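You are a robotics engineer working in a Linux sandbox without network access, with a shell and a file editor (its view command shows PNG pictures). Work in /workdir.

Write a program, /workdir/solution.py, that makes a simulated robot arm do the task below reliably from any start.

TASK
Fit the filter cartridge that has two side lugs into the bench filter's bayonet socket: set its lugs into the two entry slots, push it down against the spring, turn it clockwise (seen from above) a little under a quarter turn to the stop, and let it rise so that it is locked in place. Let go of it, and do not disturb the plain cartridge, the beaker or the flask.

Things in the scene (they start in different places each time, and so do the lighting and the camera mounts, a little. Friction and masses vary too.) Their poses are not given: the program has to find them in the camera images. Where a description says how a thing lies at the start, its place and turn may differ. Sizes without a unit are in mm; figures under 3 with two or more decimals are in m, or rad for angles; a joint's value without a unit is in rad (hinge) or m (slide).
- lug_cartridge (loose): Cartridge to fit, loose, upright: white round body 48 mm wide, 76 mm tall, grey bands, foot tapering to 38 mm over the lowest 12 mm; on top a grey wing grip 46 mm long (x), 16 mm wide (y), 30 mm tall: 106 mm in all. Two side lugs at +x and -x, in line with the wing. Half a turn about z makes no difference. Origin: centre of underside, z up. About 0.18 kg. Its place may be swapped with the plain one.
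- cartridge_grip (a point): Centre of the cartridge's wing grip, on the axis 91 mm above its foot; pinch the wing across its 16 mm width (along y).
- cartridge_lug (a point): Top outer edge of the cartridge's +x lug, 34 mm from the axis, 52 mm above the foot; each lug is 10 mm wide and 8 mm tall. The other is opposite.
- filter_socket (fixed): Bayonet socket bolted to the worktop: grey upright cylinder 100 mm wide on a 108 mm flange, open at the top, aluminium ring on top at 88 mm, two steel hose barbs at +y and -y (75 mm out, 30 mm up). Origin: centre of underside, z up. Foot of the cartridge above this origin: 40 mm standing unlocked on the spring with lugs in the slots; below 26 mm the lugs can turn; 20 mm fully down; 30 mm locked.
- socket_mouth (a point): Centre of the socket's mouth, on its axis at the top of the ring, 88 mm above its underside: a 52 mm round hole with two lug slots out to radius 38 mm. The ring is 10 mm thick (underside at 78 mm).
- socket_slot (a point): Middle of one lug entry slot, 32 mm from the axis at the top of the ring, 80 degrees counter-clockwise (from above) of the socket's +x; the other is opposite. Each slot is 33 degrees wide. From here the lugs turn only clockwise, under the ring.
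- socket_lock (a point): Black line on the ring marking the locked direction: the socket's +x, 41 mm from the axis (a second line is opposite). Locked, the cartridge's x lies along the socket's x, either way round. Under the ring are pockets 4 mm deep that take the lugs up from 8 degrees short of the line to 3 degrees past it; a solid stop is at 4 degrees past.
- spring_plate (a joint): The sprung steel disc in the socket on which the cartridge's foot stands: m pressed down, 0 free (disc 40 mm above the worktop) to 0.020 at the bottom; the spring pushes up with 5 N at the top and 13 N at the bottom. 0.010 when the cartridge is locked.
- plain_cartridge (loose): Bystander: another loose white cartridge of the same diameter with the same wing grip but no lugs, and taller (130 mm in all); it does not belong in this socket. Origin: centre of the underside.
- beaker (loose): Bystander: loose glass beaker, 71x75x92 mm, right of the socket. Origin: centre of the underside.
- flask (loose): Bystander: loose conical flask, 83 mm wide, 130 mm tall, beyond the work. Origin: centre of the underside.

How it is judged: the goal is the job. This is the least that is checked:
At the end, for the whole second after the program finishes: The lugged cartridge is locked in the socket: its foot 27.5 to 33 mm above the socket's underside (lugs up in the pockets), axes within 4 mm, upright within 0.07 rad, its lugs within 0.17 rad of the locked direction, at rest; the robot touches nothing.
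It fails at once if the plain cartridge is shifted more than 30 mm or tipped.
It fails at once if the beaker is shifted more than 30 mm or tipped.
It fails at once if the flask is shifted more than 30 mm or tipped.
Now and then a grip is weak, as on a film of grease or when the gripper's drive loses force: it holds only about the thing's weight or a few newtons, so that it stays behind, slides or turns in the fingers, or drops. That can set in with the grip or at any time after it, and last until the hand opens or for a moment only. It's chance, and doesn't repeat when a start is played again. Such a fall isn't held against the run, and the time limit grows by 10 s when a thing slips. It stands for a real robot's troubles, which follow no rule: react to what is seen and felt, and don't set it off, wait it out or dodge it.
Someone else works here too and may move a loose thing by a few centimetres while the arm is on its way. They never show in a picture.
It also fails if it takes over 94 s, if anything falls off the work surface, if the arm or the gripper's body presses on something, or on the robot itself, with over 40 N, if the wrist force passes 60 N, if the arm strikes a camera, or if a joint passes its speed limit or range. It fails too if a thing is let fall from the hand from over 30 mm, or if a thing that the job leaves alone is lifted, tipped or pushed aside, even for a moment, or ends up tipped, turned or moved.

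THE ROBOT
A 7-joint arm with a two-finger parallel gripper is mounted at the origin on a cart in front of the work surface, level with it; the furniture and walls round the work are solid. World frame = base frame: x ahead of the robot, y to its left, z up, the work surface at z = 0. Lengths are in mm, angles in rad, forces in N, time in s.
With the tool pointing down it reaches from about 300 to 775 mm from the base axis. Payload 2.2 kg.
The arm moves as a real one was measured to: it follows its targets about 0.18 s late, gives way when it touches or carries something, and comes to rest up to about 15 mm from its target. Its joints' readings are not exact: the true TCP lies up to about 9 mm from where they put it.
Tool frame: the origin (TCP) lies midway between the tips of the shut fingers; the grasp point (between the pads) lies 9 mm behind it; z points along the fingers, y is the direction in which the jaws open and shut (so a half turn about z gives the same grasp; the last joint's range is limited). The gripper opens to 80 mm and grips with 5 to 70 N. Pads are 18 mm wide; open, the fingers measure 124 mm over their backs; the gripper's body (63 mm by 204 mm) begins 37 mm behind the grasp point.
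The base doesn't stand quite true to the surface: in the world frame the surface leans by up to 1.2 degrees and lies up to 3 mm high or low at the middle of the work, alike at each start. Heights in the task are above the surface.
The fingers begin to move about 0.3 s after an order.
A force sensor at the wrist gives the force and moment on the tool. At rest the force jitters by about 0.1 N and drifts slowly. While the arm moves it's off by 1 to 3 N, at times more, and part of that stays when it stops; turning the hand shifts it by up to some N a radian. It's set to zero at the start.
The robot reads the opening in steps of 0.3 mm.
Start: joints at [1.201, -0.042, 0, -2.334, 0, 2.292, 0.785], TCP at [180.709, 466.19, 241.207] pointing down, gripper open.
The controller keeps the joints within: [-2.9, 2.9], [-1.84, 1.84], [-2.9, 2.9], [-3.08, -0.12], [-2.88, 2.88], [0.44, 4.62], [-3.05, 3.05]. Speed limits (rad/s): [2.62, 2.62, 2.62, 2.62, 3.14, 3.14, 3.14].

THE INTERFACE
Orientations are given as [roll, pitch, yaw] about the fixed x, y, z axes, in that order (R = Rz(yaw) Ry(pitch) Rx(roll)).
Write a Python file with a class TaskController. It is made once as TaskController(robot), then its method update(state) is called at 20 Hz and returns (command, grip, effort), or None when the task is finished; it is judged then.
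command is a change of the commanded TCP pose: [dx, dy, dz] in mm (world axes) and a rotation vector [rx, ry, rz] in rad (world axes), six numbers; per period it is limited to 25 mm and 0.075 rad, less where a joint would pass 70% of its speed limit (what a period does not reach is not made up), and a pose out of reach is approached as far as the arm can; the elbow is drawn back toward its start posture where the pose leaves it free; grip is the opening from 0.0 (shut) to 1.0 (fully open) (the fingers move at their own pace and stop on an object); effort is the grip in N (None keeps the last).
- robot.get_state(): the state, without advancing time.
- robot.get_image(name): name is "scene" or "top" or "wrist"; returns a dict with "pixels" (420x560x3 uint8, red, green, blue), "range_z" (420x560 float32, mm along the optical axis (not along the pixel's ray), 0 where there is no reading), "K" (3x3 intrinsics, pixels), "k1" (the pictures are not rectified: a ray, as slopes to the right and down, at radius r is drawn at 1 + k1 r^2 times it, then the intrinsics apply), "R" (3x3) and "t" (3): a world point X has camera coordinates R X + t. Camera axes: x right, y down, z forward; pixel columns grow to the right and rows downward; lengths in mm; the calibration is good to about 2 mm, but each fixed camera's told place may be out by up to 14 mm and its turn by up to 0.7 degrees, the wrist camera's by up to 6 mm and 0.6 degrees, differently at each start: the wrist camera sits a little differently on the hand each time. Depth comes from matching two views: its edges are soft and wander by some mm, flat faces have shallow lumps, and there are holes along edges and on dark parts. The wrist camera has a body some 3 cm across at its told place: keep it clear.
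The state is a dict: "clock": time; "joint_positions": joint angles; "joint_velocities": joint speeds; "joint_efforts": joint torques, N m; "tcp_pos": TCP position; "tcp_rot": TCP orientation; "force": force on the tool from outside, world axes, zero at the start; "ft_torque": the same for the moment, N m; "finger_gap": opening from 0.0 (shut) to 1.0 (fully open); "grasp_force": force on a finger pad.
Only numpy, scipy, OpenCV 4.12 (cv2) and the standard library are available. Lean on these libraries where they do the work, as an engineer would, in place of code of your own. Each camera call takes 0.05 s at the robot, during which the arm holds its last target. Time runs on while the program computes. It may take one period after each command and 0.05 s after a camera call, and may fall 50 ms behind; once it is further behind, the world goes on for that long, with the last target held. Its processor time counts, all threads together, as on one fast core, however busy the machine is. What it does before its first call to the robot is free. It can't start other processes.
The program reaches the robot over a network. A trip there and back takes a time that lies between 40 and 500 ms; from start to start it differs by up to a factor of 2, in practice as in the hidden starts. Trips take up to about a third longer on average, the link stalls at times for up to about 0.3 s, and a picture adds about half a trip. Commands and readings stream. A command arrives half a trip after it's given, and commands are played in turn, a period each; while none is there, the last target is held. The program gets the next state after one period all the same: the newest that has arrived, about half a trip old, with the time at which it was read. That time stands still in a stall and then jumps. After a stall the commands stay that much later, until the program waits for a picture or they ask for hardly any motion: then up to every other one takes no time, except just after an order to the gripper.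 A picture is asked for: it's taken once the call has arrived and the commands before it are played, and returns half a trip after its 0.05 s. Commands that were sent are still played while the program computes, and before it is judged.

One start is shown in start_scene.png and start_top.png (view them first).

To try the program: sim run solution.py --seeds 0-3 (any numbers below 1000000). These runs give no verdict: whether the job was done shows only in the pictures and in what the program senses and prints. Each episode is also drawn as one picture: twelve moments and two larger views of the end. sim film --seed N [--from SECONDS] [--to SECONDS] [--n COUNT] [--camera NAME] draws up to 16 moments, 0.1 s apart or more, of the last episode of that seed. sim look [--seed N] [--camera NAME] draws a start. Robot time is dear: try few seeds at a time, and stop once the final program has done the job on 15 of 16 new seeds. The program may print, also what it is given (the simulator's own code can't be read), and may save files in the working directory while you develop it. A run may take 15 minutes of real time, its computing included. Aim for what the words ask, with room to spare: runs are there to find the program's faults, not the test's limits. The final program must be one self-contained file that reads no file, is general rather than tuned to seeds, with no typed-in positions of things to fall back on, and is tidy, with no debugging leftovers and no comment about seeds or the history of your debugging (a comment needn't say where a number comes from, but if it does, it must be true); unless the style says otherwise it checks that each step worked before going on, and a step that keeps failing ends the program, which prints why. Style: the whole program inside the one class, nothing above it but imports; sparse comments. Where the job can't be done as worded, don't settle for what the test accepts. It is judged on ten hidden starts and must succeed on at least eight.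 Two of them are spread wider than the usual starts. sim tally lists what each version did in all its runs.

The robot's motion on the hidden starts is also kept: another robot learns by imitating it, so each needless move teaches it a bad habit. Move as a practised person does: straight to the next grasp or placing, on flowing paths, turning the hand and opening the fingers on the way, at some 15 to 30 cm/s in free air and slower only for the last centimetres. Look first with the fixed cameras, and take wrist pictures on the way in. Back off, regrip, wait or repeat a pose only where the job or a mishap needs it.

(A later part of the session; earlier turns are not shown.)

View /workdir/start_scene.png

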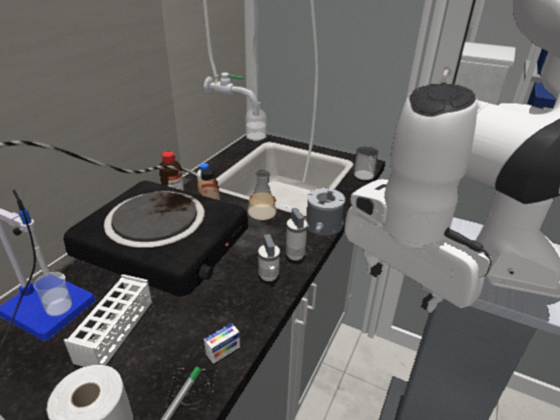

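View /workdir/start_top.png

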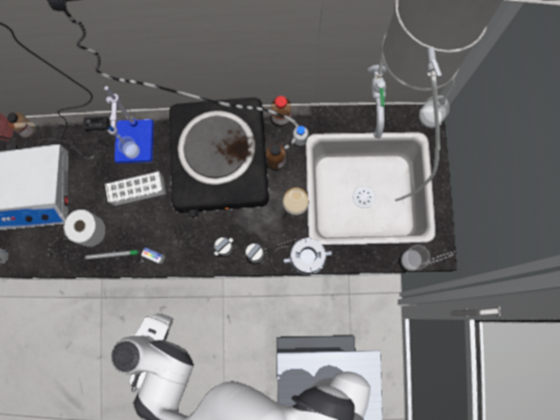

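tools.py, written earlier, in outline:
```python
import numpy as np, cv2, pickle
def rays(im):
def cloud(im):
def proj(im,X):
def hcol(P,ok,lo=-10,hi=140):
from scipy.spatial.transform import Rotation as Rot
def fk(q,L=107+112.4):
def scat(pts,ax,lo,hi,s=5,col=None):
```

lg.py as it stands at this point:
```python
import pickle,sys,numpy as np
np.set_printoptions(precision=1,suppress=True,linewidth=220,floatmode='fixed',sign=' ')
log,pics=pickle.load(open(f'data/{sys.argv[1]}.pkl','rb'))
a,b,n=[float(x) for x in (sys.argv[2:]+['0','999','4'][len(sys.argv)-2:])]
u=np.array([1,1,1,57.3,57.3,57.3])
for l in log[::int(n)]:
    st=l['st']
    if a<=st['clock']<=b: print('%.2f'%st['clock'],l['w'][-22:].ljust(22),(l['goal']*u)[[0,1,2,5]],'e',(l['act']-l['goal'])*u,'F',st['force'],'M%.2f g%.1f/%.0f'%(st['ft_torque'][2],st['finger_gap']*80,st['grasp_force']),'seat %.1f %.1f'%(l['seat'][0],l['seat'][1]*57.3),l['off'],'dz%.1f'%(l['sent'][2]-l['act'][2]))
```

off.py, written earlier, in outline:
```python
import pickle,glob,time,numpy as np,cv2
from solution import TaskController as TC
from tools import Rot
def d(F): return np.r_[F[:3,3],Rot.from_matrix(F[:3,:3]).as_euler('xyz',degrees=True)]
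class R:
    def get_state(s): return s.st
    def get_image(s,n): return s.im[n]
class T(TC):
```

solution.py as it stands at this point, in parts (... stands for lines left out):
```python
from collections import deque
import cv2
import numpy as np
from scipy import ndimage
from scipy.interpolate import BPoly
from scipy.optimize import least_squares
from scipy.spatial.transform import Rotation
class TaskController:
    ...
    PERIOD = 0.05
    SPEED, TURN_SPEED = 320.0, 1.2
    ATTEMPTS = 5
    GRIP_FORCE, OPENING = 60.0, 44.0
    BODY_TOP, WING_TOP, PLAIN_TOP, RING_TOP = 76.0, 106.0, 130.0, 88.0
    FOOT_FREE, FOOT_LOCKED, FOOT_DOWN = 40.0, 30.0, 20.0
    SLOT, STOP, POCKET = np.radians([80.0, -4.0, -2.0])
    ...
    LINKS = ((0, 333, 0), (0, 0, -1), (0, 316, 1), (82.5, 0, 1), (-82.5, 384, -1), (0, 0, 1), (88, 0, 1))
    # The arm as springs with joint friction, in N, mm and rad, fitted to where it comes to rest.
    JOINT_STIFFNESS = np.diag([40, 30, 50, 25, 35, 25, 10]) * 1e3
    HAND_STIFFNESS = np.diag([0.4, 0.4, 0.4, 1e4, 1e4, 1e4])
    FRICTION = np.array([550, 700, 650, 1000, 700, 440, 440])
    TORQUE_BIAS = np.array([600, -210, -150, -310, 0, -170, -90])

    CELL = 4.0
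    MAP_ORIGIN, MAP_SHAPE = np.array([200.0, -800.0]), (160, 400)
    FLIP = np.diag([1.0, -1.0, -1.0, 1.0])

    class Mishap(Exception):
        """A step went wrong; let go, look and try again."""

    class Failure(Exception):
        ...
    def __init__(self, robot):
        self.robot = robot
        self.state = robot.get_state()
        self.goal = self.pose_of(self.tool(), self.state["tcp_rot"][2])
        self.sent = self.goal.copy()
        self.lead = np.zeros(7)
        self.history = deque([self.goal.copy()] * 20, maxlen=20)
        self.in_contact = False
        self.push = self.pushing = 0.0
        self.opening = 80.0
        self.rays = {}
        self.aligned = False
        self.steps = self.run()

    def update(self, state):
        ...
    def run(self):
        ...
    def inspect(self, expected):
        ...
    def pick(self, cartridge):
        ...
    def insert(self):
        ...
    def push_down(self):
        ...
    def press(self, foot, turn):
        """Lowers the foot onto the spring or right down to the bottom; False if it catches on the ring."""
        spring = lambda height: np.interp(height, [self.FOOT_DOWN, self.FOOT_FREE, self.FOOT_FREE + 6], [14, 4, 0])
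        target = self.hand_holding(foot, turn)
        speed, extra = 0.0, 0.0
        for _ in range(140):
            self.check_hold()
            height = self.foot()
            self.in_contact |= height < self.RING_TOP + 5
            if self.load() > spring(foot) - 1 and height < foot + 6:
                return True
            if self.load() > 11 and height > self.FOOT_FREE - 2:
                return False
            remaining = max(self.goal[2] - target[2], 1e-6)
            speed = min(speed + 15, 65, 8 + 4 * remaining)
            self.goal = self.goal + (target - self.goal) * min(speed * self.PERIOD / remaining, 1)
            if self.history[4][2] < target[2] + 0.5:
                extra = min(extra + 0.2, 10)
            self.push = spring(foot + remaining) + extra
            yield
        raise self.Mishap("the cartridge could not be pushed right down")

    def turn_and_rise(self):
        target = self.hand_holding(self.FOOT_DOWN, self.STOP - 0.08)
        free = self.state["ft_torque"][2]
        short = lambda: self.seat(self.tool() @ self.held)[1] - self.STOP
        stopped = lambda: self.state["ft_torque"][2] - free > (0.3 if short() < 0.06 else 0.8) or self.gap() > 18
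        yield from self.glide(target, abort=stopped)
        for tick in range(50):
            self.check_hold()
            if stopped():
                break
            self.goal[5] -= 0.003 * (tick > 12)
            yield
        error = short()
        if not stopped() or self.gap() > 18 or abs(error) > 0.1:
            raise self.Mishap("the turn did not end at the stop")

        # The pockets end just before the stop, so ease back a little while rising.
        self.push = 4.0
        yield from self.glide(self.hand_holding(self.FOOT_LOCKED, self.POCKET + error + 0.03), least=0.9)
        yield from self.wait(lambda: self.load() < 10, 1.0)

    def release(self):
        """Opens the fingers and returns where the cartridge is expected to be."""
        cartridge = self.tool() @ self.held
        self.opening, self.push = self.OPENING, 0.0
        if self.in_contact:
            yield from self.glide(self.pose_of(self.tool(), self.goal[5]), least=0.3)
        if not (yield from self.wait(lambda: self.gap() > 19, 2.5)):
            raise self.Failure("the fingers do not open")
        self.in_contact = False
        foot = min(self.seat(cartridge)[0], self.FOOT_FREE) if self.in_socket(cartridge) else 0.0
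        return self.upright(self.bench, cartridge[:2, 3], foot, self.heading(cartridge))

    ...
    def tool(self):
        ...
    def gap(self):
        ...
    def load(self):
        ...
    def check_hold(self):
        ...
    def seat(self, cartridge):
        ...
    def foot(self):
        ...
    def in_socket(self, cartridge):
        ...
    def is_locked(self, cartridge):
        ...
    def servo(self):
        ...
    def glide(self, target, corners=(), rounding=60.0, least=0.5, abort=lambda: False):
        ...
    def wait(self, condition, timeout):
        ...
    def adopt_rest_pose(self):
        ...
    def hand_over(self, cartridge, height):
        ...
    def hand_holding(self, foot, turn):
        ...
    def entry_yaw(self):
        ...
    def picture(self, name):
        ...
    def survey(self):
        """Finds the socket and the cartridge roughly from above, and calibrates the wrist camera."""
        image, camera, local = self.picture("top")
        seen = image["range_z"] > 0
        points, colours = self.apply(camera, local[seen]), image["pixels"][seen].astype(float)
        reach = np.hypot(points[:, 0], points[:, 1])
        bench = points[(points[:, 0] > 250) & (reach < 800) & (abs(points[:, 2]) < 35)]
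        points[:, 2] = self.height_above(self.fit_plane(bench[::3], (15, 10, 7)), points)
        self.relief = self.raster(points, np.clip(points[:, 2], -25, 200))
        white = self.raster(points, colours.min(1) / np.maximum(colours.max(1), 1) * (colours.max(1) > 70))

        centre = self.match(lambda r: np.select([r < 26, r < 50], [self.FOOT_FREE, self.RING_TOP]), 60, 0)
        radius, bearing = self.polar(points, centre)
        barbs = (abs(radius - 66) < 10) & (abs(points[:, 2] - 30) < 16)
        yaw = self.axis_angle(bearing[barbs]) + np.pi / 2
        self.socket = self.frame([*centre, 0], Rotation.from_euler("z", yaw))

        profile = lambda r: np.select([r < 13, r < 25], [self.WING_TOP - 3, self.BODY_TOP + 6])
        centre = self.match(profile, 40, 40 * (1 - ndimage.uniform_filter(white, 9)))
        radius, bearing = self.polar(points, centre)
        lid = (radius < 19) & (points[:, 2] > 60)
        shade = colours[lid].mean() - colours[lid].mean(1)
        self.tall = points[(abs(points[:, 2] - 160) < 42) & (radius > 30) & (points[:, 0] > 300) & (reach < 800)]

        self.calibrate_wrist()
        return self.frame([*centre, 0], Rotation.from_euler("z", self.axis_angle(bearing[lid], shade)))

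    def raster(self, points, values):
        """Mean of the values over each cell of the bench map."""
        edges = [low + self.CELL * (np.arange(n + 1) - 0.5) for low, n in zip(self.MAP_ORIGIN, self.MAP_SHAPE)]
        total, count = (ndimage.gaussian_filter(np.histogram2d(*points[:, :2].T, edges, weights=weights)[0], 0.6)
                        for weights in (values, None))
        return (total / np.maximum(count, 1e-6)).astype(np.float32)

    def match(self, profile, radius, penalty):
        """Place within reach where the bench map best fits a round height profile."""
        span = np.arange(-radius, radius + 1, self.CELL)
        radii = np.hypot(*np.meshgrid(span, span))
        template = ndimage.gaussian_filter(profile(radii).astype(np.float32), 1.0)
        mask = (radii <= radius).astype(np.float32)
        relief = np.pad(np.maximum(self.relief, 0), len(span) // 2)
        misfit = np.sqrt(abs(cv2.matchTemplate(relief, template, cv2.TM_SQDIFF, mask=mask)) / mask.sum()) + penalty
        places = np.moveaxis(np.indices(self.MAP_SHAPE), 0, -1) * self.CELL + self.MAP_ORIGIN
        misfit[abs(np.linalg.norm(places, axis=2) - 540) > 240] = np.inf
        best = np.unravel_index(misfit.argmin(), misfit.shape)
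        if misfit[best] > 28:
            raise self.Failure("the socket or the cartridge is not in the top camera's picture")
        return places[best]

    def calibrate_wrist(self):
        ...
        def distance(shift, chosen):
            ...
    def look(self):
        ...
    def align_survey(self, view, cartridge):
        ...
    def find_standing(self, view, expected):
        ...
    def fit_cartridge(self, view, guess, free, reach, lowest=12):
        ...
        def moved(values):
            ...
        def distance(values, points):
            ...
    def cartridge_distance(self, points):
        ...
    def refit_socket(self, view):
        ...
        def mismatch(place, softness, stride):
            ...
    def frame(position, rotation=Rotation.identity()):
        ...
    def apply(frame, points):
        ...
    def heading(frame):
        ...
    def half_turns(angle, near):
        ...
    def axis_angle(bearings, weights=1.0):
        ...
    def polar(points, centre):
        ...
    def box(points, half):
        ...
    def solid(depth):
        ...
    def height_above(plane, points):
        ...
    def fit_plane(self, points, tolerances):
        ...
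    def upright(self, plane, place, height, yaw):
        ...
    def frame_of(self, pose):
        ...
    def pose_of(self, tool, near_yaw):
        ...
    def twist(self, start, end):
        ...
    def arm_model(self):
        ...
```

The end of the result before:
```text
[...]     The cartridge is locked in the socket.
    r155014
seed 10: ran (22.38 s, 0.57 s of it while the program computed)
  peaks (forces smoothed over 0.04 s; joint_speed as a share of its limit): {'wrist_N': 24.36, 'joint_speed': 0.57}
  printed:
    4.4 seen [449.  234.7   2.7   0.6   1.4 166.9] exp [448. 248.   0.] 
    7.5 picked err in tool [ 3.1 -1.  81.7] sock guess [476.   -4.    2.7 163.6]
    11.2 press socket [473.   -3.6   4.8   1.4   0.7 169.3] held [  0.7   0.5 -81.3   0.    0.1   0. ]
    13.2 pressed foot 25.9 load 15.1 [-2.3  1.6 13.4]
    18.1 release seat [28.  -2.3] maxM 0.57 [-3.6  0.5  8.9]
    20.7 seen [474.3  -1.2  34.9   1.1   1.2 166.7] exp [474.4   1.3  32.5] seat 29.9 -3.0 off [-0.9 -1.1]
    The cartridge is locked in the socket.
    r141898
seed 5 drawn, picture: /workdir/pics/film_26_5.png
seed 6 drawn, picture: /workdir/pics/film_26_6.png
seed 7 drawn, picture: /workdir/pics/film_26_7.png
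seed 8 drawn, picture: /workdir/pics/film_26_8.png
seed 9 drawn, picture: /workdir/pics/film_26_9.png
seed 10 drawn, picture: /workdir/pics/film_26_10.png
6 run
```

```bash
cd /workdir; cat > v11.py <<'E'
from tools import *
import sys
log,pics=pickle.load(open(f'data/{sys.argv[1]}.pkl','rb'))
A=[]
for n,im,st in pics[:1]+pics[2:][:int(sys.argv[2])]:
    P,ok=cloud(im);A.append(np.vstack([im['pixels'][...,::-1],hcol(P,ok)]))
cv2.imwrite('pics/a.png',np.hstack(A))
E
python3 v11.py r155014 2;python3 lg.py r155014 10.8 19 3 | cut -c1-190;  python3 lg.py r141898 12.5 19 4 | cut -c1-190
```

View /workdir/pics/a.png

```text
10.85 insert:148/glide       [ 496.1   62.4  184.5   92.3] e [-1.9 -4.9 13.2 -0.0 -0.6  7.6] F [-0.1  0.4 -1.2] M0.01 g15.6/58 seat 110.8 88.5 [-1.8 -5.1] dz-15.1
10.98 insert:148/glide       [ 496.1   62.4  182.7   91.5] e [-1.9 -4.9 14.9 -0.0 -0.7  8.5] F [ 0.2  0.1 -1.7] M0.00 g15.6/58 seat 110.8 88.5 [-1.8 -5.1] dz-16.9
11.13 insert:149/press/press [ 496.2   62.3  178.2   91.5] e [-1.9 -4.8 19.4 -0.0 -0.7  8.5] F [-0.3  0.2 -1.3] M-0.00 g15.6/58 seat 110.8 88.5 [-1.8 -5.0] dz-21.8
11.26 insert:149/press/press [ 496.3   62.1  168.7   91.5] e [-2.2 -3.7 28.9 -0.0 -0.7  8.5] F [ 0.3  0.2 -1.5] M0.01 g15.6/58 seat 110.9 88.5 [-1.7 -4.1] dz-31.6
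11.44 insert:149/press/press [ 496.5   61.9  159.0   91.5] e [-3.4 -0.3 35.8 -0.1 -0.4  6.0] F [-0.1  0.3 -0.4] M-0.00 g15.6/58 seat 108.1 86.0 [-2.5 -0.7] dz-38.7
11.55 insert:149/press/press [ 496.7   61.7  149.2   91.5] e [-4.0  1.5 40.6 -0.2 -0.1  3.7] F [-0.0  0.1 -1.3] M-0.01 g15.6/58 seat 103.2 83.7 [-3.0  1.0] dz-43.5
11.76 insert:149/press/press [ 496.8   61.4  139.5   91.5] e [-4.2  2.0 41.4 -0.4  0.2  1.0] F [ 0.1  0.5 -2.2] M-0.00 g15.6/58 seat 94.3 81.0 [-3.6  1.3] dz-44.2
11.91 insert:149/press/press [ 497.0   61.2  129.7   91.5] e [-3.5  1.6 48.1 -0.4  0.2  0.6] F [-0.3  0.2 -0.8] M-0.00 g15.6/58 seat 91.2 80.6 [-2.9  0.6] dz-50.9
12.07 insert:149/press/press [ 497.1   61.0  120.0   91.5] e [-2.1  1.1 52.0 -0.4  0.0  0.6] F [-0.1  0.1 -1.3] M0.00 g15.6/58 seat 85.2 80.6 [-1.3 -0.4] dz-60.9
12.12 insert:149/press/press [ 497.3   60.9  112.6   91.5] e [-1.9  1.1 56.5 -0.4 -0.0  0.6] F [-0.1  1.2 -2.0] M-0.00 g15.6/58 seat 82.3 80.6 [-1.1 -0.5] dz-71.5
12.34 insert:149/press/press [ 497.3   60.8  108.7   91.5] e [-1.8  0.9 44.4 -0.4  0.0  0.4] F [-0.0  0.8 -1.3] M-0.00 g15.6/58 seat 66.4 80.4 [-1.2 -0.4] dz-65.3
12.50 insert:149/press/press [ 497.4   60.7  106.8   91.5] e [-1.7  0.7 36.1 -0.4  0.1  0.3] F [-0.0  0.4 -1.6] M0.00 g15.6/58 seat 56.2 80.4 [-1.3 -0.4] dz-61.6
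12.65 insert:149/press/press [ 497.4   60.7  106.8   91.5] e [-1.4  0.5 27.0 -0.4  0.0  0.3] F [ 0.2  0.3 -1.3] M0.01 g15.6/58 seat 47.0 80.3 [-1.2 -0.5] dz-52.7
12.79 insert:149/press/press [ 497.4   60.7  106.8   91.5] e [-1.6  0.6 16.8 -0.4  0.1  0.3] F [-1.4 -0.2  3.3] M0.00 g15.6/58 seat 36.9 80.3 [-1.6 -0.1] dz-42.3
12.97 insert:149/press/press [ 497.4   60.7  106.8   91.5] e [-1.7  0.4  7.8 -0.5  0.1  0.3] F [-1.5  0.0  8.2] M0.01 g15.6/58 seat 27.8 80.3 [-1.8 -0.1] dz-32.9
13.11 insert:149/press/press [ 497.4   60.7  106.8   91.5] e [-1.8  0.5  2.3 -0.5  0.2  0.3] F [-1.5  0.2 10.3] M0.00 g15.6/58 seat 22.3 80.3 [-2.0  0.1] dz-27.3
13.22 urn_and_rise:194/glide [ 497.4   60.7  106.8   91.4] e [-1.4  0.4 -0.1 -0.5  0.1  0.4] F [-4.3 -0.9 14.8] M-0.01 g15.6/58 seat 19.9 80.3 [-1.6  0.1] dz-24.9
13.42 urn_and_rise:194/glide [ 497.3   60.7  106.8   90.6] e [-1.4  0.3 -0.2 -0.4  0.1  1.1] F [-4.4 -0.5 17.9] M-0.01 g15.6/58 seat 19.9 80.3 [-1.6  0.0] dz-24.8
13.51 urn_and_rise:194/glide [ 497.3   60.8  106.8   88.3] e [-1.4  0.3 -0.2 -0.4  0.1  3.4] F [-4.8 -0.6 18.1] M0.00 g15.6/58 seat 19.9 80.3 [-1.6  0.0] dz-24.8
13.70 urn_and_rise:194/glide [ 497.2   60.8  106.8   84.1] e [-1.4  0.2 -0.2 -0.4  0.1  7.6] F [-4.8 -0.4 19.0] M0.01 g15.6/58 seat 19.8 80.2 [-1.6  0.1] dz-24.8
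13.84 urn_and_rise:194/glide [ 497.2   60.8  106.8   78.0] e [-1.3  0.2 -0.2 -0.3  0.1 13.7] F [-4.8 -0.5 19.2] M0.00 g15.6/58 seat 19.8 80.2 [-1.6  0.1] dz-24.8
13.97 urn_and_rise:194/glide [ 497.1   60.8  106.7   70.1] e [-1.2  0.1 -0.2 -0.3  0.1 21.6] F [-4.7 -0.5 19.4] M0.00 g15.6/58 seat 19.8 80.2 [-1.6  0.1] dz-24.8
14.17 urn_and_rise:194/glide [ 496.9   60.9  106.7   60.8] e [-1.0 -0.1 -0.2 -0.3  0.1 30.9] F [-4.9 -0.1 18.9] M-0.00 g15.6/58 seat 19.8 80.2 [-1.6 -0.0] dz-24.8
14.30 urn_and_rise:194/glide [ 496.8   61.0  106.7   50.6] e [-0.8 -0.2 -0.2 -0.3  0.1 40.4] F [-3.0  0.9 15.0] M0.03 g15.6/58 seat 19.8 79.5 [-1.5 -0.1] dz-24.8
14.44 urn_and_rise:194/glide [ 496.6   61.0  106.7   40.3] e [-0.3 -0.1 -0.2 -0.1  0.1 48.1] F [-1.1  0.6 12.8] M0.03 g15.6/58 seat 19.9 76.9 [-1.0  0.2] dz-24.8
14.60 urn_and_rise:194/glide [ 496.5   61.1  106.7   30.4] e [ 0.3  0.1 -0.2  0.1 -0.0 53.4] F [-0.8  0.6 12.7] M0.05 g15.6/58 seat 19.8 72.3 [-0.2  0.5] dz-24.8
14.73 urn_and_rise:194/glide [ 496.4   61.1  106.7   21.5] e [ 0.6  0.5 -0.2  0.3 -0.1 56.6] F [-0.7  1.4 12.3] M0.05 g15.6/58 seat 19.8 66.6 [ 0.3  1.2] dz-24.8
14.89 urn_and_rise:194/glide [ 496.3   61.1  106.7   14.1] e [ 0.8  0.8 -0.2  0.4 -0.1 55.5] F [-1.5  0.9 13.0] M0.06 g15.6/58 seat 19.8 58.1 [ 0.7  1.7] dz-24.8
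15.07 urn_and_rise:194/glide [ 496.2   61.2  106.7    8.6] e [ 0.8  1.4 -0.1  0.5 -0.1 50.0] F [-2.2  2.0 12.5] M0.06 g15.6/58 seat 19.9 47.2 [ 0.9  2.4] dz-24.8
15.21 urn_and_rise:194/glide [ 496.2   61.2  106.7    5.1] e [ 0.8  1.4 -0.1  0.6 -0.1 44.1] F [-2.7  0.4 13.3] M0.08 g15.6/58 seat 19.9 37.7 [ 1.0  2.5] dz-24.8
15.35 urn_and_rise:194/glide [ 496.1   61.2  106.7    3.3] e [ 0.7  1.4 -0.1  0.6 -0.1 36.3] F [-3.0  0.1 13.0] M0.06 g15.6/58 seat 20.0 28.2 [ 1.0  2.6] dz-24.8
15.52 urn_and_rise:194/glide [ 496.1   61.2  106.7    2.9] e [ 0.6  1.7 -0.0  0.7 -0.1 26.3] F [-3.8  0.5 13.6] M0.09 g15.6/58 seat 20.0 17.8 [ 1.0  2.8] dz-24.8
15.67 turn_and_rise:200      [ 496.1   61.2  106.7    2.9] e [ 0.4  1.9 -0.0  0.7 -0.1 18.2] F [-3.3  0.1 14.4] M0.08 g15.6/58 seat 20.0 9.6 [ 1.0  2.9] dz-24.8
15.80 turn_and_rise:200      [ 496.1   61.2  106.7    2.9] e [ 0.4  1.8 -0.0  0.6 -0.1 12.3] F [-3.1 -0.4 14.0] M0.08 g15.6/58 seat 20.0 3.7 [ 1.0  2.7] dz-24.8
15.95 turn_and_rise:200      [ 496.1   61.2  106.7    2.9] e [ 0.3  2.0 -0.0  0.5 -0.1  7.4] F [-2.8 -0.1 13.8] M0.08 g15.6/58 seat 20.0 -1.2 [ 1.0  2.7] dz-24.8
16.05 urn_and_rise:207/glide [ 496.1   61.2  106.7    2.9] e [ 0.3  1.6 -0.0  0.5 -0.1  5.2] F [-5.0 -0.4 16.7] M0.40 g15.6/58 seat 20.0 -3.4 [ 0.9  2.2] dz-22.8
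16.23 urn_and_rise:207/glide [ 496.1   61.2  107.5    3.6] e [ 0.1  1.7 -0.9  0.5 -0.1  2.9] F [-6.4 -1.4 20.6] M0.75 g15.6/59 seat 19.9 -5.0 [ 0.7  2.4] dz-16.1
16.42 urn_and_rise:207/glide [ 496.1   61.2  109.7    5.5] e [ 0.0  1.6 -3.2  0.5 -0.1  0.4] F [-6.3 -0.4 20.1] M0.66 g15.6/60 seat 19.9 -5.5 [ 0.6  2.4] dz-8.1
16.53 urn_and_rise:207/glide [ 496.1   61.3  112.8    8.3] e [ 0.1  1.7 -6.2  0.5 -0.1 -2.4] F [-6.3 -1.4 19.7] M0.70 g15.6/60 seat 19.9 -5.6 [ 0.6  2.4] dz-2.4
16.70 urn_and_rise:207/glide [ 496.0   61.3  115.4   10.6] e [ 0.1  1.7 -8.9  0.5 -0.1 -4.8] F [-6.1 -1.8 20.0] M0.74 g15.6/60 seat 19.8 -5.7 [ 0.6  2.5] dz0.2
16.86 urn_and_rise:207/glide [ 496.0   61.3  116.6   11.7] e [  0.1   1.7 -10.1   0.6  -0.1  -5.9] F [-5.6 -1.9 18.1] M0.74 g15.6/60 seat 19.9 -5.7 [ 0.6  2.5] dz1.4
17.00 turn_and_rise:208/wait [ 496.0   61.3  116.7   11.8] e [  0.1   1.6 -10.1   0.6  -0.1  -5.8] F [-4.3 -1.7 13.5] M0.62 g15.6/60 seat 20.0 -5.5 [ 0.6  2.5] dz1.4
17.09 turn_and_rise:208/wait [ 496.0   61.3  116.7   11.8] e [  0.2   1.6 -10.0   0.5  -0.1  -5.6] F [-3.8 -1.8 10.6] M0.48 g15.6/60 seat 20.1 -5.3 [ 0.7  2.5] dz1.3
17.30 ease:665/release/glide [ 496.1   62.1  111.8    9.1] e [ 0.1  0.9 -4.7  0.1 -0.1 -2.1] F [-4.8 -2.5  8.1] M0.11 g15.6/60 seat 20.4 -4.5 [ 0.7  2.3] dz1.9
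17.46 ease:665/release/glide [ 496.2   62.9  106.8    6.4] e [ 0.1  0.4  2.9 -0.2 -0.0  2.1] F [-5.6 -1.8  9.1] M-0.02 g15.6/60 seat 23.1 -3.0 [ 0.8  2.5] dz-5.1
17.60 lease:665/release/wait [ 496.2   62.9  106.8    6.4] e [ 0.1  0.3  5.5 -0.1 -0.0  3.4] F [-5.1 -1.9  7.9] M-0.00 g15.6/60 seat 25.7 -1.7 [ 0.8  2.4] dz-7.8
17.74 lease:665/release/wait [ 496.2   62.9  106.8    6.4] e [ 0.1  0.3  6.3 -0.1 -0.0  4.0] F [-4.8 -1.9  7.9] M-0.02 g15.6/60 seat 26.4 -1.1 [ 0.9  2.4] dz-8.5
17.90 lease:665/release/wait [ 496.2   62.9  106.8    6.4] e [ 0.1  0.2  6.3 -0.1 -0.0  4.2] F [-5.0 -1.8  7.7] M-0.03 g15.6/60 seat 26.4 -0.9 [ 0.9  2.4] dz-8.5
18.01 lease:665/release/wait [ 496.2   62.9  106.8    6.4] e [ 0.1  0.2  6.4 -0.0 -0.0  4.2] F [-5.4 -1.2  7.2] M0.03 g15.6/60 seat 26.6 -0.9 [ 0.9  2.4] dz-8.6
18.11 lease:665/release/wait [ 496.2   62.9  106.8    6.4] e [ 0.1  0.2  6.4  0.0 -0.0  3.8] F [-5.9 -0.7  8.3] M0.09 g15.6/60 seat 26.5 -1.3 [ 0.9  2.5] dz-8.6
18.31 pect:653/inspect/glide [ 496.2   62.9  110.6    6.4] e [-0.1 -0.3 -0.3  0.0 -0.0  2.2] F [-1.0 -0.5  0.1] M0.02 g30.3/0 seat 23.6 -2.9 [ 0.6  2.1] dz2.0
18.48 pect:653/inspect/glide [ 496.2   62.9  128.0    6.4] e [  0.3   0.5 -18.2   0.1  -0.1   1.9] F [-0.8  0.1  0.9] M0.03 g42.9/1 seat 23.1 -3.2 [ 1.4  2.9] dz21.6
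18.62 pect:653/inspect/glide [ 496.2   63.0  154.3    6.4] e [  0.3   1.0 -44.5   0.2  -0.1   1.8] F [-1.1 -0.4  1.9] M0.02 g43.8/1 seat 23.1 -3.3 [ 1.5  3.5] dz48.3
18.71 pect:653/inspect/glide [ 496.1   63.4  175.9    6.4] e [  0.4   0.6 -66.2   0.2  -0.2   1.7] F [-1.3 -0.2  2.3] M0.03 g44.1/1 seat 23.1 -3.4 [ 1.5  3.6] dz70.2
18.96 pect:653/inspect/glide [ 495.7   65.6  182.3    6.4] e [  0.9  -1.6 -72.6   0.3  -0.2   1.6] F [-1.6 -0.3  3.9] M0.01 g44.1/2 seat 23.0 -3.5 [ 1.6  3.7] dz76.7
12.54 insert:149/press/press [472.4  -1.8 108.1  69.3] e [-1.4  1.9 36.6 -0.3  0.1  0.2] F [-0.5 -0.2 -1.5] M-0.00 g15.6/60 seat 58.6 80.2 [ 1.4 -0.3] dz-56.5
12.74 insert:149/press/press [472.4  -1.8 106.1  69.3] e [-1.4  1.9 25.5 -0.3  0.1  0.2] F [-0.8  0.2  3.1] M0.01 g15.6/60 seat 45.6 80.3 [ 1.5 -0.6] dz-50.2
12.94 insert:149/press/press [472.4  -1.8 106.1  69.3] e [-1.0  1.8 15.5 -0.2  0.1  0.3] F [-1.1  0.2  7.4] M0.01 g15.6/60 seat 35.6 80.3 [ 1.1 -0.8] dz-39.9
13.08 insert:149/press/press [472.4  -1.8 106.1  69.3] e [-1.1  1.8  8.5 -0.3  0.1  0.3] F [-1.3  0.6 10.0] M0.01 g15.6/60 seat 28.6 80.3 [ 1.3 -0.9] dz-32.6
13.32 urn_and_rise:194/glide [472.4  -1.8 106.1  69.1] e [-0.3  1.8  5.7 -0.3 -0.1  0.5] F [-3.8  0.2 19.9] M-0.01 g15.6/60 seat 25.7 80.3 [ 0.3 -1.3] dz-29.7
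13.46 urn_and_rise:194/glide [472.4  -1.8 106.1  67.1] e [-0.3  1.8  5.7 -0.2 -0.1  2.5] F [-4.3  0.2 21.3] M-0.01 g15.6/60 seat 25.7 80.3 [ 0.3 -1.3] dz-29.7
13.74 urn_and_rise:194/glide [472.3  -1.8 106.1  62.0] e [-0.2  1.8  5.6 -0.1 -0.1  7.6] F [-5.4  0.2 23.4] M-0.00 g15.6/60 seat 25.7 80.3 [ 0.3 -1.4] dz-29.7
13.94 urn_and_rise:194/glide [472.2  -1.7 106.1  53.4] e [-0.0  1.7  5.6 -0.1 -0.1 16.2] F [-5.2  0.2 23.5] M0.00 g15.6/60 seat 25.7 80.2 [ 0.3 -1.5] dz-29.7
14.14 urn_and_rise:194/glide [472.1  -1.6 106.1  41.8] e [ 0.1  1.5  5.6 -0.0 -0.1 27.7] F [-5.2  0.7 23.4] M0.01 g15.6/60 seat 25.6 80.2 [ 0.3 -1.5] dz-29.7
14.32 urn_and_rise:194/glide [471.9  -1.5 106.1  28.5] e [ 0.4  1.5  5.7 -0.0 -0.1 40.0] F [-3.2  2.5 18.4] M0.06 g15.6/60 seat 25.7 79.1 [ 0.1 -1.5] dz-29.8
14.53 urn_and_rise:194/glide [471.7  -1.4 106.1  14.7] e [ 0.8  1.7  5.7  0.1 -0.2 48.1] F [-3.2  3.0 17.1] M0.07 g15.6/60 seat 25.7 73.5 [-0.2 -2.2] dz-29.8
14.70 urn_and_rise:194/glide [471.6  -1.3 106.1   2.1] e [ 1.0  1.9  5.6  0.4 -0.2 53.5] F [-2.8  2.3 16.4] M0.07 g15.6/60 seat 25.7 66.3 [-0.2 -2.8] dz-29.8
14.93 urn_and_rise:194/glide [471.4  -1.2 106.1  -8.1] e [ 1.1  2.2  5.6  0.5 -0.2 50.9] F [-3.8  2.2 16.8] M0.09 g15.6/60 seat 25.7 53.5 [-0.2 -3.4] dz-29.7
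15.13 urn_and_rise:194/glide [471.4  -1.2 106.1 -15.0] e [ 1.0  2.2  5.7  0.7 -0.2 44.1] F [-2.1  1.7 17.2] M0.07 g15.6/60 seat 25.7 39.8 [-0.2 -3.6] dz-29.7
15.31 urn_and_rise:194/glide [471.3  -1.1 106.1 -18.4] e [ 1.0  2.4  5.7  0.7 -0.2 35.8] F [-3.5  2.4 16.7] M0.07 g15.6/60 seat 25.7 28.1 [-0.2 -3.8] dz-29.6
15.46 urn_and_rise:194/glide [471.3  -1.1 106.1 -19.3] e [ 1.0  2.4  5.7  0.8 -0.2 27.2] F [-3.0  2.4 18.3] M0.07 g15.6/60 seat 25.7 18.7 [-0.4 -3.9] dz-29.6
15.72 turn_and_rise:200      [471.3  -1.1 106.1 -19.3] e [ 0.9  2.7  5.7  0.7 -0.2 14.1] F [-2.6  1.9 17.6] M0.07 g15.6/60 seat 25.8 5.5 [-0.4 -4.0] dz-29.6
15.91 turn_and_rise:200      [471.3  -1.1 106.1 -19.3] e [ 0.9  2.9  5.7  0.7 -0.2  7.5] F [-1.7  1.3 17.6] M0.05 g15.6/60 seat 25.8 -1.0 [-0.5 -4.0] dz-29.5
16.10 turn_and_rise:200      [471.3  -1.1 106.1 -19.3] e [ 0.9  2.8  5.7  0.7 -0.2  4.0] F [-2.6  0.2 18.9] M0.19 g15.6/60 seat 25.7 -4.6 [-0.5 -3.8] dz-29.5
16.31 urn_and_rise:207/glide [471.3  -1.1 106.5 -19.0] e [ 0.9  2.7  5.3  0.7 -0.2  2.9] F [-3.5  0.4 19.4] M0.45 g15.6/60 seat 25.7 -5.4 [-0.5 -3.7] dz-23.6
16.54 urn_and_rise:207/glide [471.3  -1.1 109.1 -17.2] e [ 0.9  2.6  2.7  0.7 -0.2  0.9] F [-3.7  1.0 20.0] M0.51 g15.6/60 seat 25.7 -5.6 [-0.5 -3.7] dz-13.5
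16.70 urn_and_rise:207/glide [471.3  -1.0 113.1 -14.4] e [ 0.9  2.6 -1.4  0.7 -0.2 -1.9] F [-4.6  1.0 23.7] M0.54 g15.6/60 seat 25.7 -5.6 [-0.5 -3.7] dz-7.0
16.91 urn_and_rise:207/glide [471.3  -1.0 115.7 -12.5] e [ 0.9  2.5 -4.0  0.8 -0.2 -3.8] F [-4.2  0.7 21.7] M0.56 g15.6/60 seat 25.7 -5.7 [-0.5 -3.8] dz-4.4
17.14 turn_and_rise:208/wait [471.3  -1.0 116.1 -12.3] e [ 1.0  2.5 -4.2  0.8 -0.2 -3.8] F [-2.7  0.9 14.1] M0.37 g15.6/60 seat 25.9 -5.4 [-0.6 -3.8] dz-4.2
17.33 turn_and_rise:208/wait [471.3  -1.0 116.1 -12.3] e [ 1.1  2.5 -4.1  0.6 -0.2 -3.3] F [-1.4  0.5  9.2] M0.13 g15.6/60 seat 26.0 -4.9 [-0.7 -3.7] dz-4.3
17.51 turn_and_rise:208/wait [471.3  -1.0 116.1 -12.3] e [ 1.3  2.7 -3.4  0.5 -0.3 -2.3] F [-3.4  0.8  9.3] M-0.03 g15.6/60 seat 26.7 -3.9 [-1.1 -3.7] dz-5.0
17.66 turn_and_rise:208/wait [471.3  -1.0 116.1 -12.3] e [ 1.3  2.7 -2.6  0.5 -0.4 -1.3] F [-4.0  0.6  9.1] M-0.03 g15.6/60 seat 27.5 -2.9 [-1.1 -3.7] dz-5.9
17.94 turn_and_rise:208/wait [471.3  -1.0 116.1 -12.3] e [ 1.3  2.7 -2.0  0.5 -0.4 -0.8] F [-3.4  0.5  9.1] M-0.04 g15.6/60 seat 28.0 -2.4 [-1.1 -3.8] dz-6.4
18.12 ease:665/release/glide [471.3  -0.9 116.0 -12.3] e [ 1.2  2.5 -2.0  0.5 -0.4 -0.7] F [-3.6  0.5  8.9] M-0.04 g15.6/60 seat 28.0 -2.3 [-1.1 -3.8] dz-4.6
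18.33 ease:665/release/glide [472.5   1.6 114.1 -13.0] e [ 0.0  0.1 -0.1  0.0 -0.0  0.0] F [-3.6  0.5  9.0] M-0.05 g15.6/60 seat 28.1 -2.3 [-1.1 -3.8] dz-2.1
18.48 lease:665/release/wait [472.6   1.7 114.1 -13.0] e [-0.0 -0.0  0.0  0.0  0.0  0.1] F [-3.9  0.5  9.0] M-0.04 g15.6/60 seat 28.1 -2.2 [-1.1 -3.8] dz-2.2
18.73 lease:665/release/wait [472.6   1.7 114.1 -13.0] e [-0.0 -0.1  0.0  0.1  0.0  0.2] F [-3.4  0.7  9.0] M-0.04 g15.6/60 seat 28.1 -2.2 [-1.1 -3.8] dz-2.2
18.88 lease:665/release/wait [472.6   1.7 114.1 -13.0] e [ 0.1  0.0  0.7  0.1 -0.1  0.2] F [-4.4  0.7  7.9] M-0.04 g15.6/60 seat 28.8 -2.2 [-1.3 -3.9] dz-2.9
```

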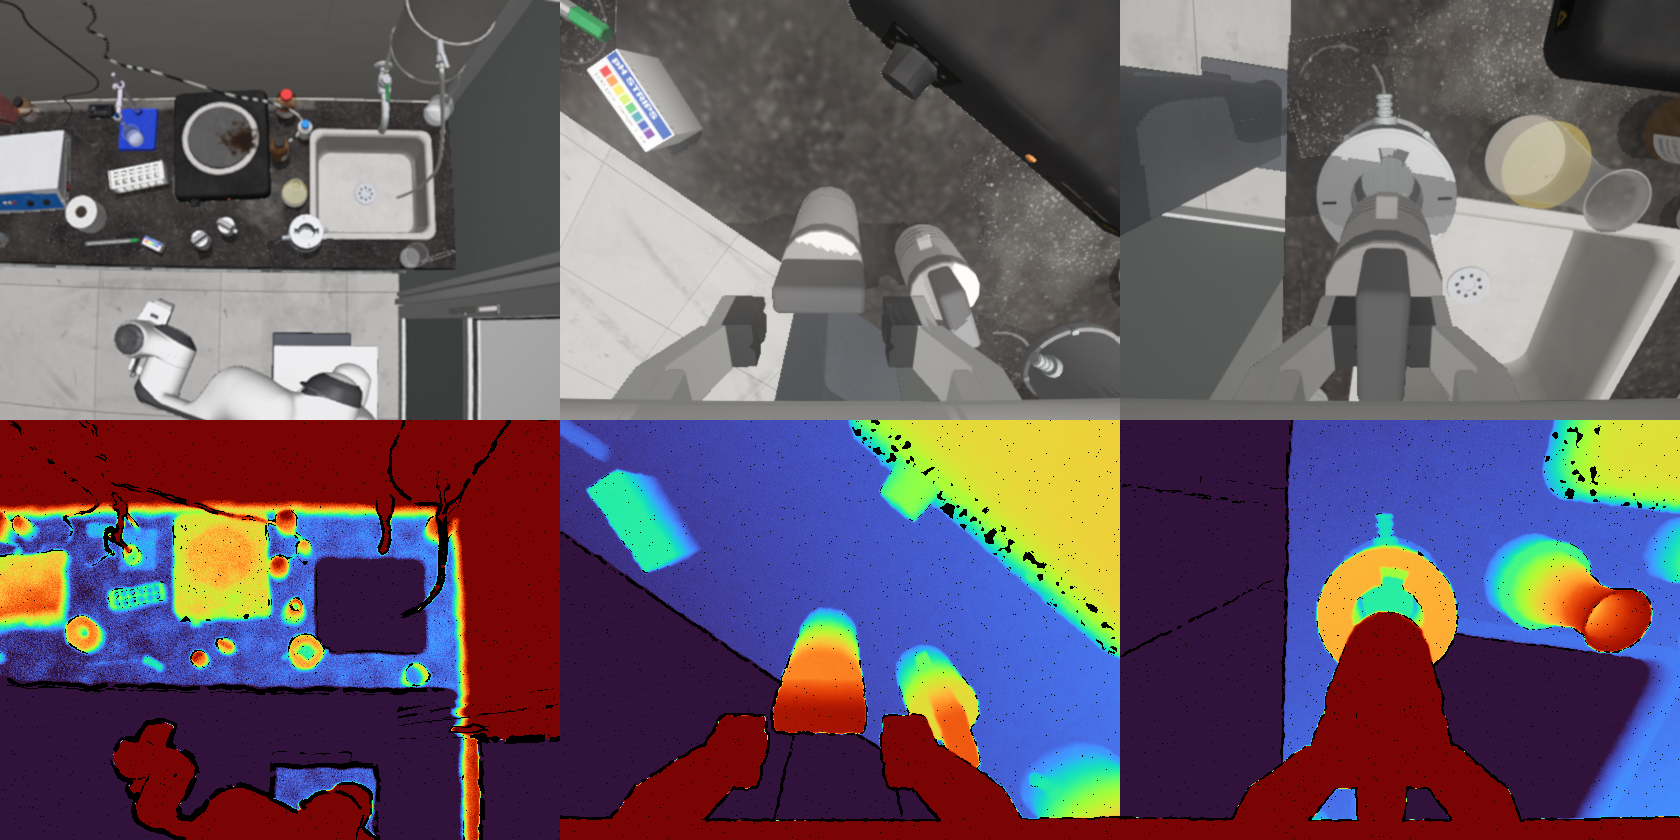

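```bash
cd /workdir; python3 - <<'E'
exec(open('ed.py').read())
rep('''        centre = self.match(profile, 40, 40 * (1 - ndimage.uniform_filter(white, 9)))
''','''        not_white = 40 * (1 - ndimage.uniform_filter(white, 9))
        wrong_height = np.maximum(abs(ndimage.maximum_filter(self.relief, 9) - self.WING_TOP + 2) - 5, 0)
        centre = self.match(profile, 40, not_white + wrong_height)
''')
rep("if self.load() > spring(foot) - 1 and height < foot + 6:\n                return True\n            if self.load() > 11 and height > self.FOOT_FREE - 2:\n                return False\n",
"if self.load() > 11 and height > self.FOOT_FREE - 2:\n                return False\n            if self.load() > spring(foot) + (-1 if height < foot + 4 else 5):\n                return True\n")
rep('''        self.push = 4.0
        yield from self.glide(self.hand_holding(self.FOOT_LOCKED, self.POCKET + error + 0.03), least=0.9)
        yield from self.wait(lambda: self.load() < 10, 1.0)
''','''        locked = self.foot() + self.FOOT_LOCKED - self.FOOT_DOWN
        self.push = 0.0
        yield from self.glide(self.hand_holding(locked + 2, self.POCKET + error + 0.03), least=0.9)
        if not (yield from self.wait(lambda: self.foot() > locked - 2.5, 1.5)):
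            raise self.Mishap("the cartridge did not rise with the hand")
''')
rep('''        if self.in_contact:
            yield from self.glide(self.pose_of(self.tool(), self.goal[5]), least=0.3)
''','''        if self.in_contact and self.load() > 10:
            yield from self.glide(self.pose_of(self.tool(), self.goal[5]), least=0.3)
''')
save()
E
cat > off2.py <<'E'
import pickle,glob,numpy as np,cv2,re
from off import R,d
src=open('solution.py').read().replace("        if misfit[best] >","        m2=misfit.copy();m2[np.linalg.norm(places-places[best],axis=2)<40]=np.inf;print('  [%.1f %.1f]'%(misfit[best],m2.min()),places[np.unravel_index(m2.argmin(),m2.shape)],end='')\n        if misfit[best] >")
exec(src)
for f in sorted(glob.glob('data/r*.pkl')):
    log,pics=pickle.load(open(f,'rb'));r=R();r.st=log[0]['st'];r.im={'top':pics[0][1],'wrist':pics[1][1]}
    c=TaskController(r)
    try: ca=c.survey();print(f,d(ca)[[0,1,5]],d(c.socket)[[0,1,5]],c.mount[:3,3]-c.told_mount[:3,3])
    except Exception as e: print(f,e)
E
python3 off2.py
```

```text
  [22.9 31.2] [656. 216.]  [31.2 38.9] [460. 352.]data/r112160.pkl the socket or the cartridge is not in the top camera's picture
  [20.1 32.1] [640. 432.]  [13.6 40.8] [488. 208.]data/r123007.pkl [500.  376.  -25.2] [464.   44.  165.3] [0.4 1.6 0.4]
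  [22.1 31.7] [648. 212.]  [14.1 40.6] [484. 160.]data/r137973.pkl [452.  244.    0.4] [444.  -64.   16.1] [-0.3 -0.6  1.7]
  [21.9 32.0] [648. 216.]  [13.2 28.7] [440. 388.]data/r140597.pkl [472.  232.  -15.5] [448.   52.   30.5] [2.1 2.2 0. ]
  [16.5 31.9] [652. 228.]  [23.0 45.8] [632. 116.]data/r141898.pkl [448.  248.  -12.5] [468.   12.  163.6] [ 4.5  3.5 -3.8]
  [22.0 30.5] [648. 220.]  [18.4 41.3] [528. 224.]data/r149324.pkl [452.  312.  -76.9] [436.   16.  175.9] [-3.6 -1.7 -3.6]
  [15.9 31.3] [632. 440.]  [14.8 39.8] [480. 256.]data/r153479.pkl [488.  392.  -45.8] [476.  60. 164.] [-0.3 -0.2 -5.9]
  [22.9 31.1] [648. 432.]  [18.1 41.3] [468. -80.]data/r153736.pkl [524.  436.  -77.7] [464. -40. 169.] [ 3.7 -2.4  0.9]
  [18.5 30.7] [664. 228.]  [18.4 36.1] [488. 396.]data/r155014.pkl [528.  316.   55.2] [512.  72.  20.] [ 1.  -2.5  0.3]
  [18.0 31.3] [624. 452.]  [15.3 34.9] [432. 244.]data/r158151.pkl [496.  316.  -28.3] [452.  -36.  154.9] [2.7 3.8 0.2]
  [26.9 32.1] [660. 232.]  [16.1 31.4] [456. 196.]data/r160586.pkl [512.  296.   37.6] [460.  -36.  160.5] [ 5.1 -0.7 -1.7]
```

```bash
cd /workdir; cat > off3.py <<'E'
import pickle,glob,numpy as np,cv2,re
from off import R,d
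from solution import *
A=[]
for f in sorted(glob.glob('data/r*.pkl')):
    log,pics=pickle.load(open(f,'rb'));r=R();r.st=log[0]['st'];r.im={'top':pics[0][1],'wrist':pics[1][1]}
    c=TaskController(r)
    try: ca=c.survey()
    except Exception as e: pass
    a=cv2.applyColorMap(np.clip((c.relief[35:125,165:325]+10)/150*255,0,255).astype(np.uint8),cv2.COLORMAP_TURBO)
    A.append(cv2.resize(a,None,fx=3.5,fy=3.5,interpolation=cv2.INTER_NEAREST))
A=(A+[A[0]*0]*3)[:12]
cv2.imwrite('pics/a.png',np.vstack([np.hstack(A[i:i+3]) for i in range(0,12,3)]))
E
python3 off3.py
```

View /workdir/pics/a.png

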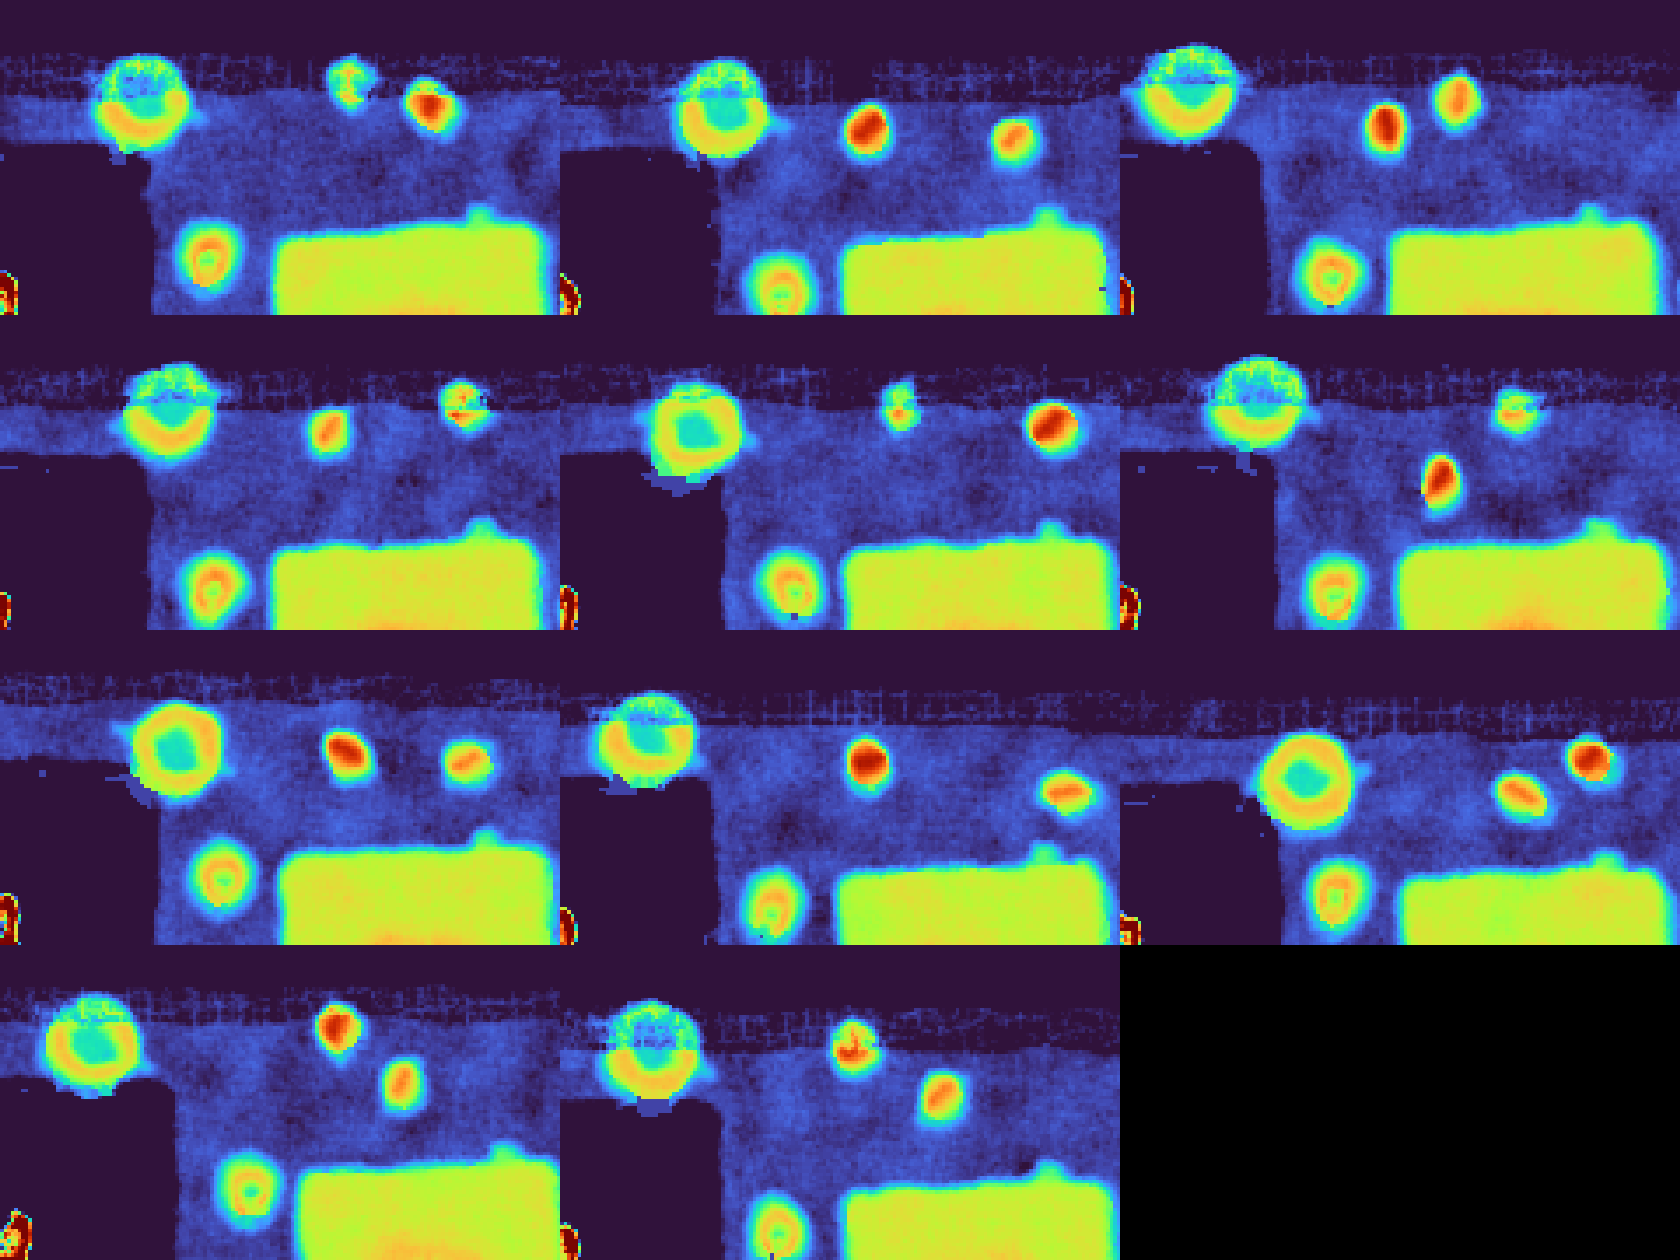

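```bash
cd /workdir; python3 - <<'E'
exec(open('ed.py').read())
rep('''        self.relief = self.raster(points, np.clip(points[:, 2], -25, 200))
''','''        points, colours, reach = (values[abs(points[:, 2] - 90) < 115] for values in (points, colours, reach))
        self.relief = self.raster(points, points[:, 2] + 25) - 25
''')
rep("astype(np.float32), 1.0)","astype(np.float32), 1.3)")
rep('''        barbs = (abs(radius - 66) < 10) & (abs(points[:, 2] - 30) < 16)
        yaw = self.axis_angle(bearing[barbs]) + np.pi / 2
''','''        barbs = (abs(radius - 68) < 8) & (abs(points[:, 2] - 32) < 16)
        yaw = self.axis_angle(bearing[barbs]) + np.pi / 2
''')
rep("[self.WING_TOP - 3, self.BODY_TOP + 6]","[self.WING_TOP - 3, self.BODY_TOP]")
save()
E
python3 off2.py
```

```text
  [13.8 29.3] [656. 216.]  [12.6 42.1] [616. 100.]data/r112160.pkl [432.  260.    8.2] [452.   20.  165.5] [ 0.2 -2.2  3.4]
  [14.8 30.1] [640. 432.]  [13.2 40.3] [428.  44.]data/r123007.pkl [500.  376.  -25.2] [464.  44. 170.] [0.4 1.6 0.4]
  [15.5 29.8] [648. 212.]  [15.5 42.5] [484. 160.]data/r137973.pkl [452.  244.    0.4] [440.  -64.   11.3] [-0.3 -0.6  1.7]
  [12.5 30.2] [648. 216.]  [12.9 41.6] [440. 388.]data/r140597.pkl [472.  232.  -15.5] [448.   52.   21.9] [2.1 2.2 0. ]
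  [13.8 30.0] [652. 228.]  [11.7 44.8] [632. 116.]data/r141898.pkl [444.  248.  -14.6] [468.   12.  167.8] [ 4.5  3.5 -3.8]
  [13.6 28.6] [648. 220.]  [10.0 42.5] [528. 224.]data/r149324.pkl [448.  312.  -68.1] [436.   16.  174.7] [-3.6 -1.7 -3.6]
  [14.8 29.3] [632. 440.]  [14.4 41.3] [480. 256.]data/r153479.pkl [488.  392.  -45.8] [476.   60.  165.1] [-0.3 -0.2 -5.9]
  [16.2 29.1] [648. 432.]  [18.2 44.3] [472. -80.]data/r153736.pkl [524.  436.  -77.7] [460.  -40.  173.7] [ 3.7 -2.4  0.9]
  [17.6 28.7] [664. 228.]  [18.3 39.9] [488. 396.]data/r155014.pkl [528.  316.   55.2] [508.   72.  163.8] [ 1.  -2.5  0.3]
  [13.4 29.2] [624. 452.]  [14.4 40.9] [432. 244.]data/r158151.pkl [496.  316.  -28.3] [448. -36. 161.] [2.7 3.8 0.2]
  [20.2 30.2] [660. 232.]  [16.1 45.8] [444.  -4.]data/r160586.pkl [512.  296.   37.6] [460.  -36.  165.4] [ 5.1 -0.7 -1.7]
```

```bash
cd /workdir; python3 - <<'E'
exec(open('ed.py').read())
sect('''        white = self.raster''','''        profile = lambda''','''        white = self.raster(points, colours.min(1) / np.maximum(colours.max(1), 1) * (colours.max(1) > 60))
        not_white = 40 * (1 - ndimage.uniform_filter(white, 9))

        # The hose barbs show as two opposite ridges round the socket.
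        centre = self.match(lambda r: np.select([r < 26, r < 50], [self.FOOT_FREE, self.RING_TOP]), 60, not_white)
        bearings = np.radians(np.arange(0, 360, 2))
        spokes = np.arange(60, 75, 2)[:, None, None] * np.c_[np.cos(bearings), np.sin(bearings)]
        skirt = ndimage.map_coordinates(np.maximum(self.relief, 0), (centre + spokes - self.map_origin).T / self.CELL, order=1)
        ridges = ndimage.white_tophat(skirt.mean(1), 15, mode="wrap")
        ridges = ndimage.gaussian_filter1d(ridges[:90] + ridges[90:], 2.5, mode="wrap")
        self.socket = self.frame([*centre, 0], Rotation.from_euler("z", bearings[ridges.argmax()] + np.pi / 2))

''')
rep('''        not_white = 40 * (1 - ndimage.uniform_filter(white, 9))
        wrong''','''        wrong''')
rep("MAP_ORIGIN, MAP_SHAPE = np.array([200.0, -800.0]), (160, 400)","MAP_SHAPE = (160, 400)")
s=s.replace("MAP_ORIGIN","map_origin")
rep("self.map_origin = self.map_origin + shift","self.map_origin += shift")
rep("        self.rays = {}\n","        self.rays = {}\n        self.map_origin = np.array([200.0, -800.0])\n")
rep("misfit[best] > 28","misfit[best] > 34")
save()
E
python3 off2.py
```

```text
  [15.2 41.8] [692. 300.]  [12.6 42.1] [616. 100.]data/r112160.pkl [432.  260.    8.2] [452.  20. 160.] [ 0.2 -2.2  3.4]
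  [16.3 38.7] [ 456. -256.]  [13.2 40.1] [428.  44.]data/r123007.pkl [500.  376.  -25.2] [464.  44. 164.] [0.4 1.6 0.4]
  [18.0 38.9] [ 456. -256.]  [15.5 42.5] [484. 160.]data/r137973.pkl [452.  244.    0.4] [ 440.  -64. -174.] [-0.3 -0.6  1.7]
  [14.1 41.0] [ 436. -248.]  [12.8 41.4] [440. 388.]data/r140597.pkl [472.  232.  -15.5] [ 448.   52. -162.] [2.1 2.2 0. ]
  [16.3 41.3] [ 428. -264.]  [11.7 44.8] [632. 112.]data/r141898.pkl [444.  248.  -14.6] [468.  12. 168.] [ 4.5  3.5 -3.8]
  [15.0 43.7] [716. 260.]  [10.0 42.5] [528. 224.]data/r149324.pkl [448.  312.  -68.1] [436.  16. 166.] [-3.6 -1.7 -3.6]
  [16.6 41.8] [680. 368.]  [14.4 41.0] [480. 256.]data/r153479.pkl [488.  392.  -45.8] [476.  60. 160.] [-0.3 -0.2 -5.9]
  [18.0 37.3] [ 424. -244.]  [17.6 44.3] [472. -80.]data/r153736.pkl [524.  436.  -77.7] [460. -40. 154.] [ 3.7 -2.4  0.9]
  [19.3 40.1] [ 440. -268.]  [18.2 39.8] [488. 396.]data/r155014.pkl [528.  316.   55.2] [ 508.   72. -172.] [ 1.  -2.5  0.3]
  [14.4 41.5] [ 444. -216.]  [14.3 40.8] [432. 244.]data/r158151.pkl [496.  316.  -28.3] [448. -36. 154.] [2.7 3.8 0.2]
  [21.1 40.6] [ 468. -256.]  [16.1 45.7] [444.  -4.]data/r160586.pkl [512.  296.   37.6] [460. -36. 158.] [ 5.1 -0.7 -1.7]
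```

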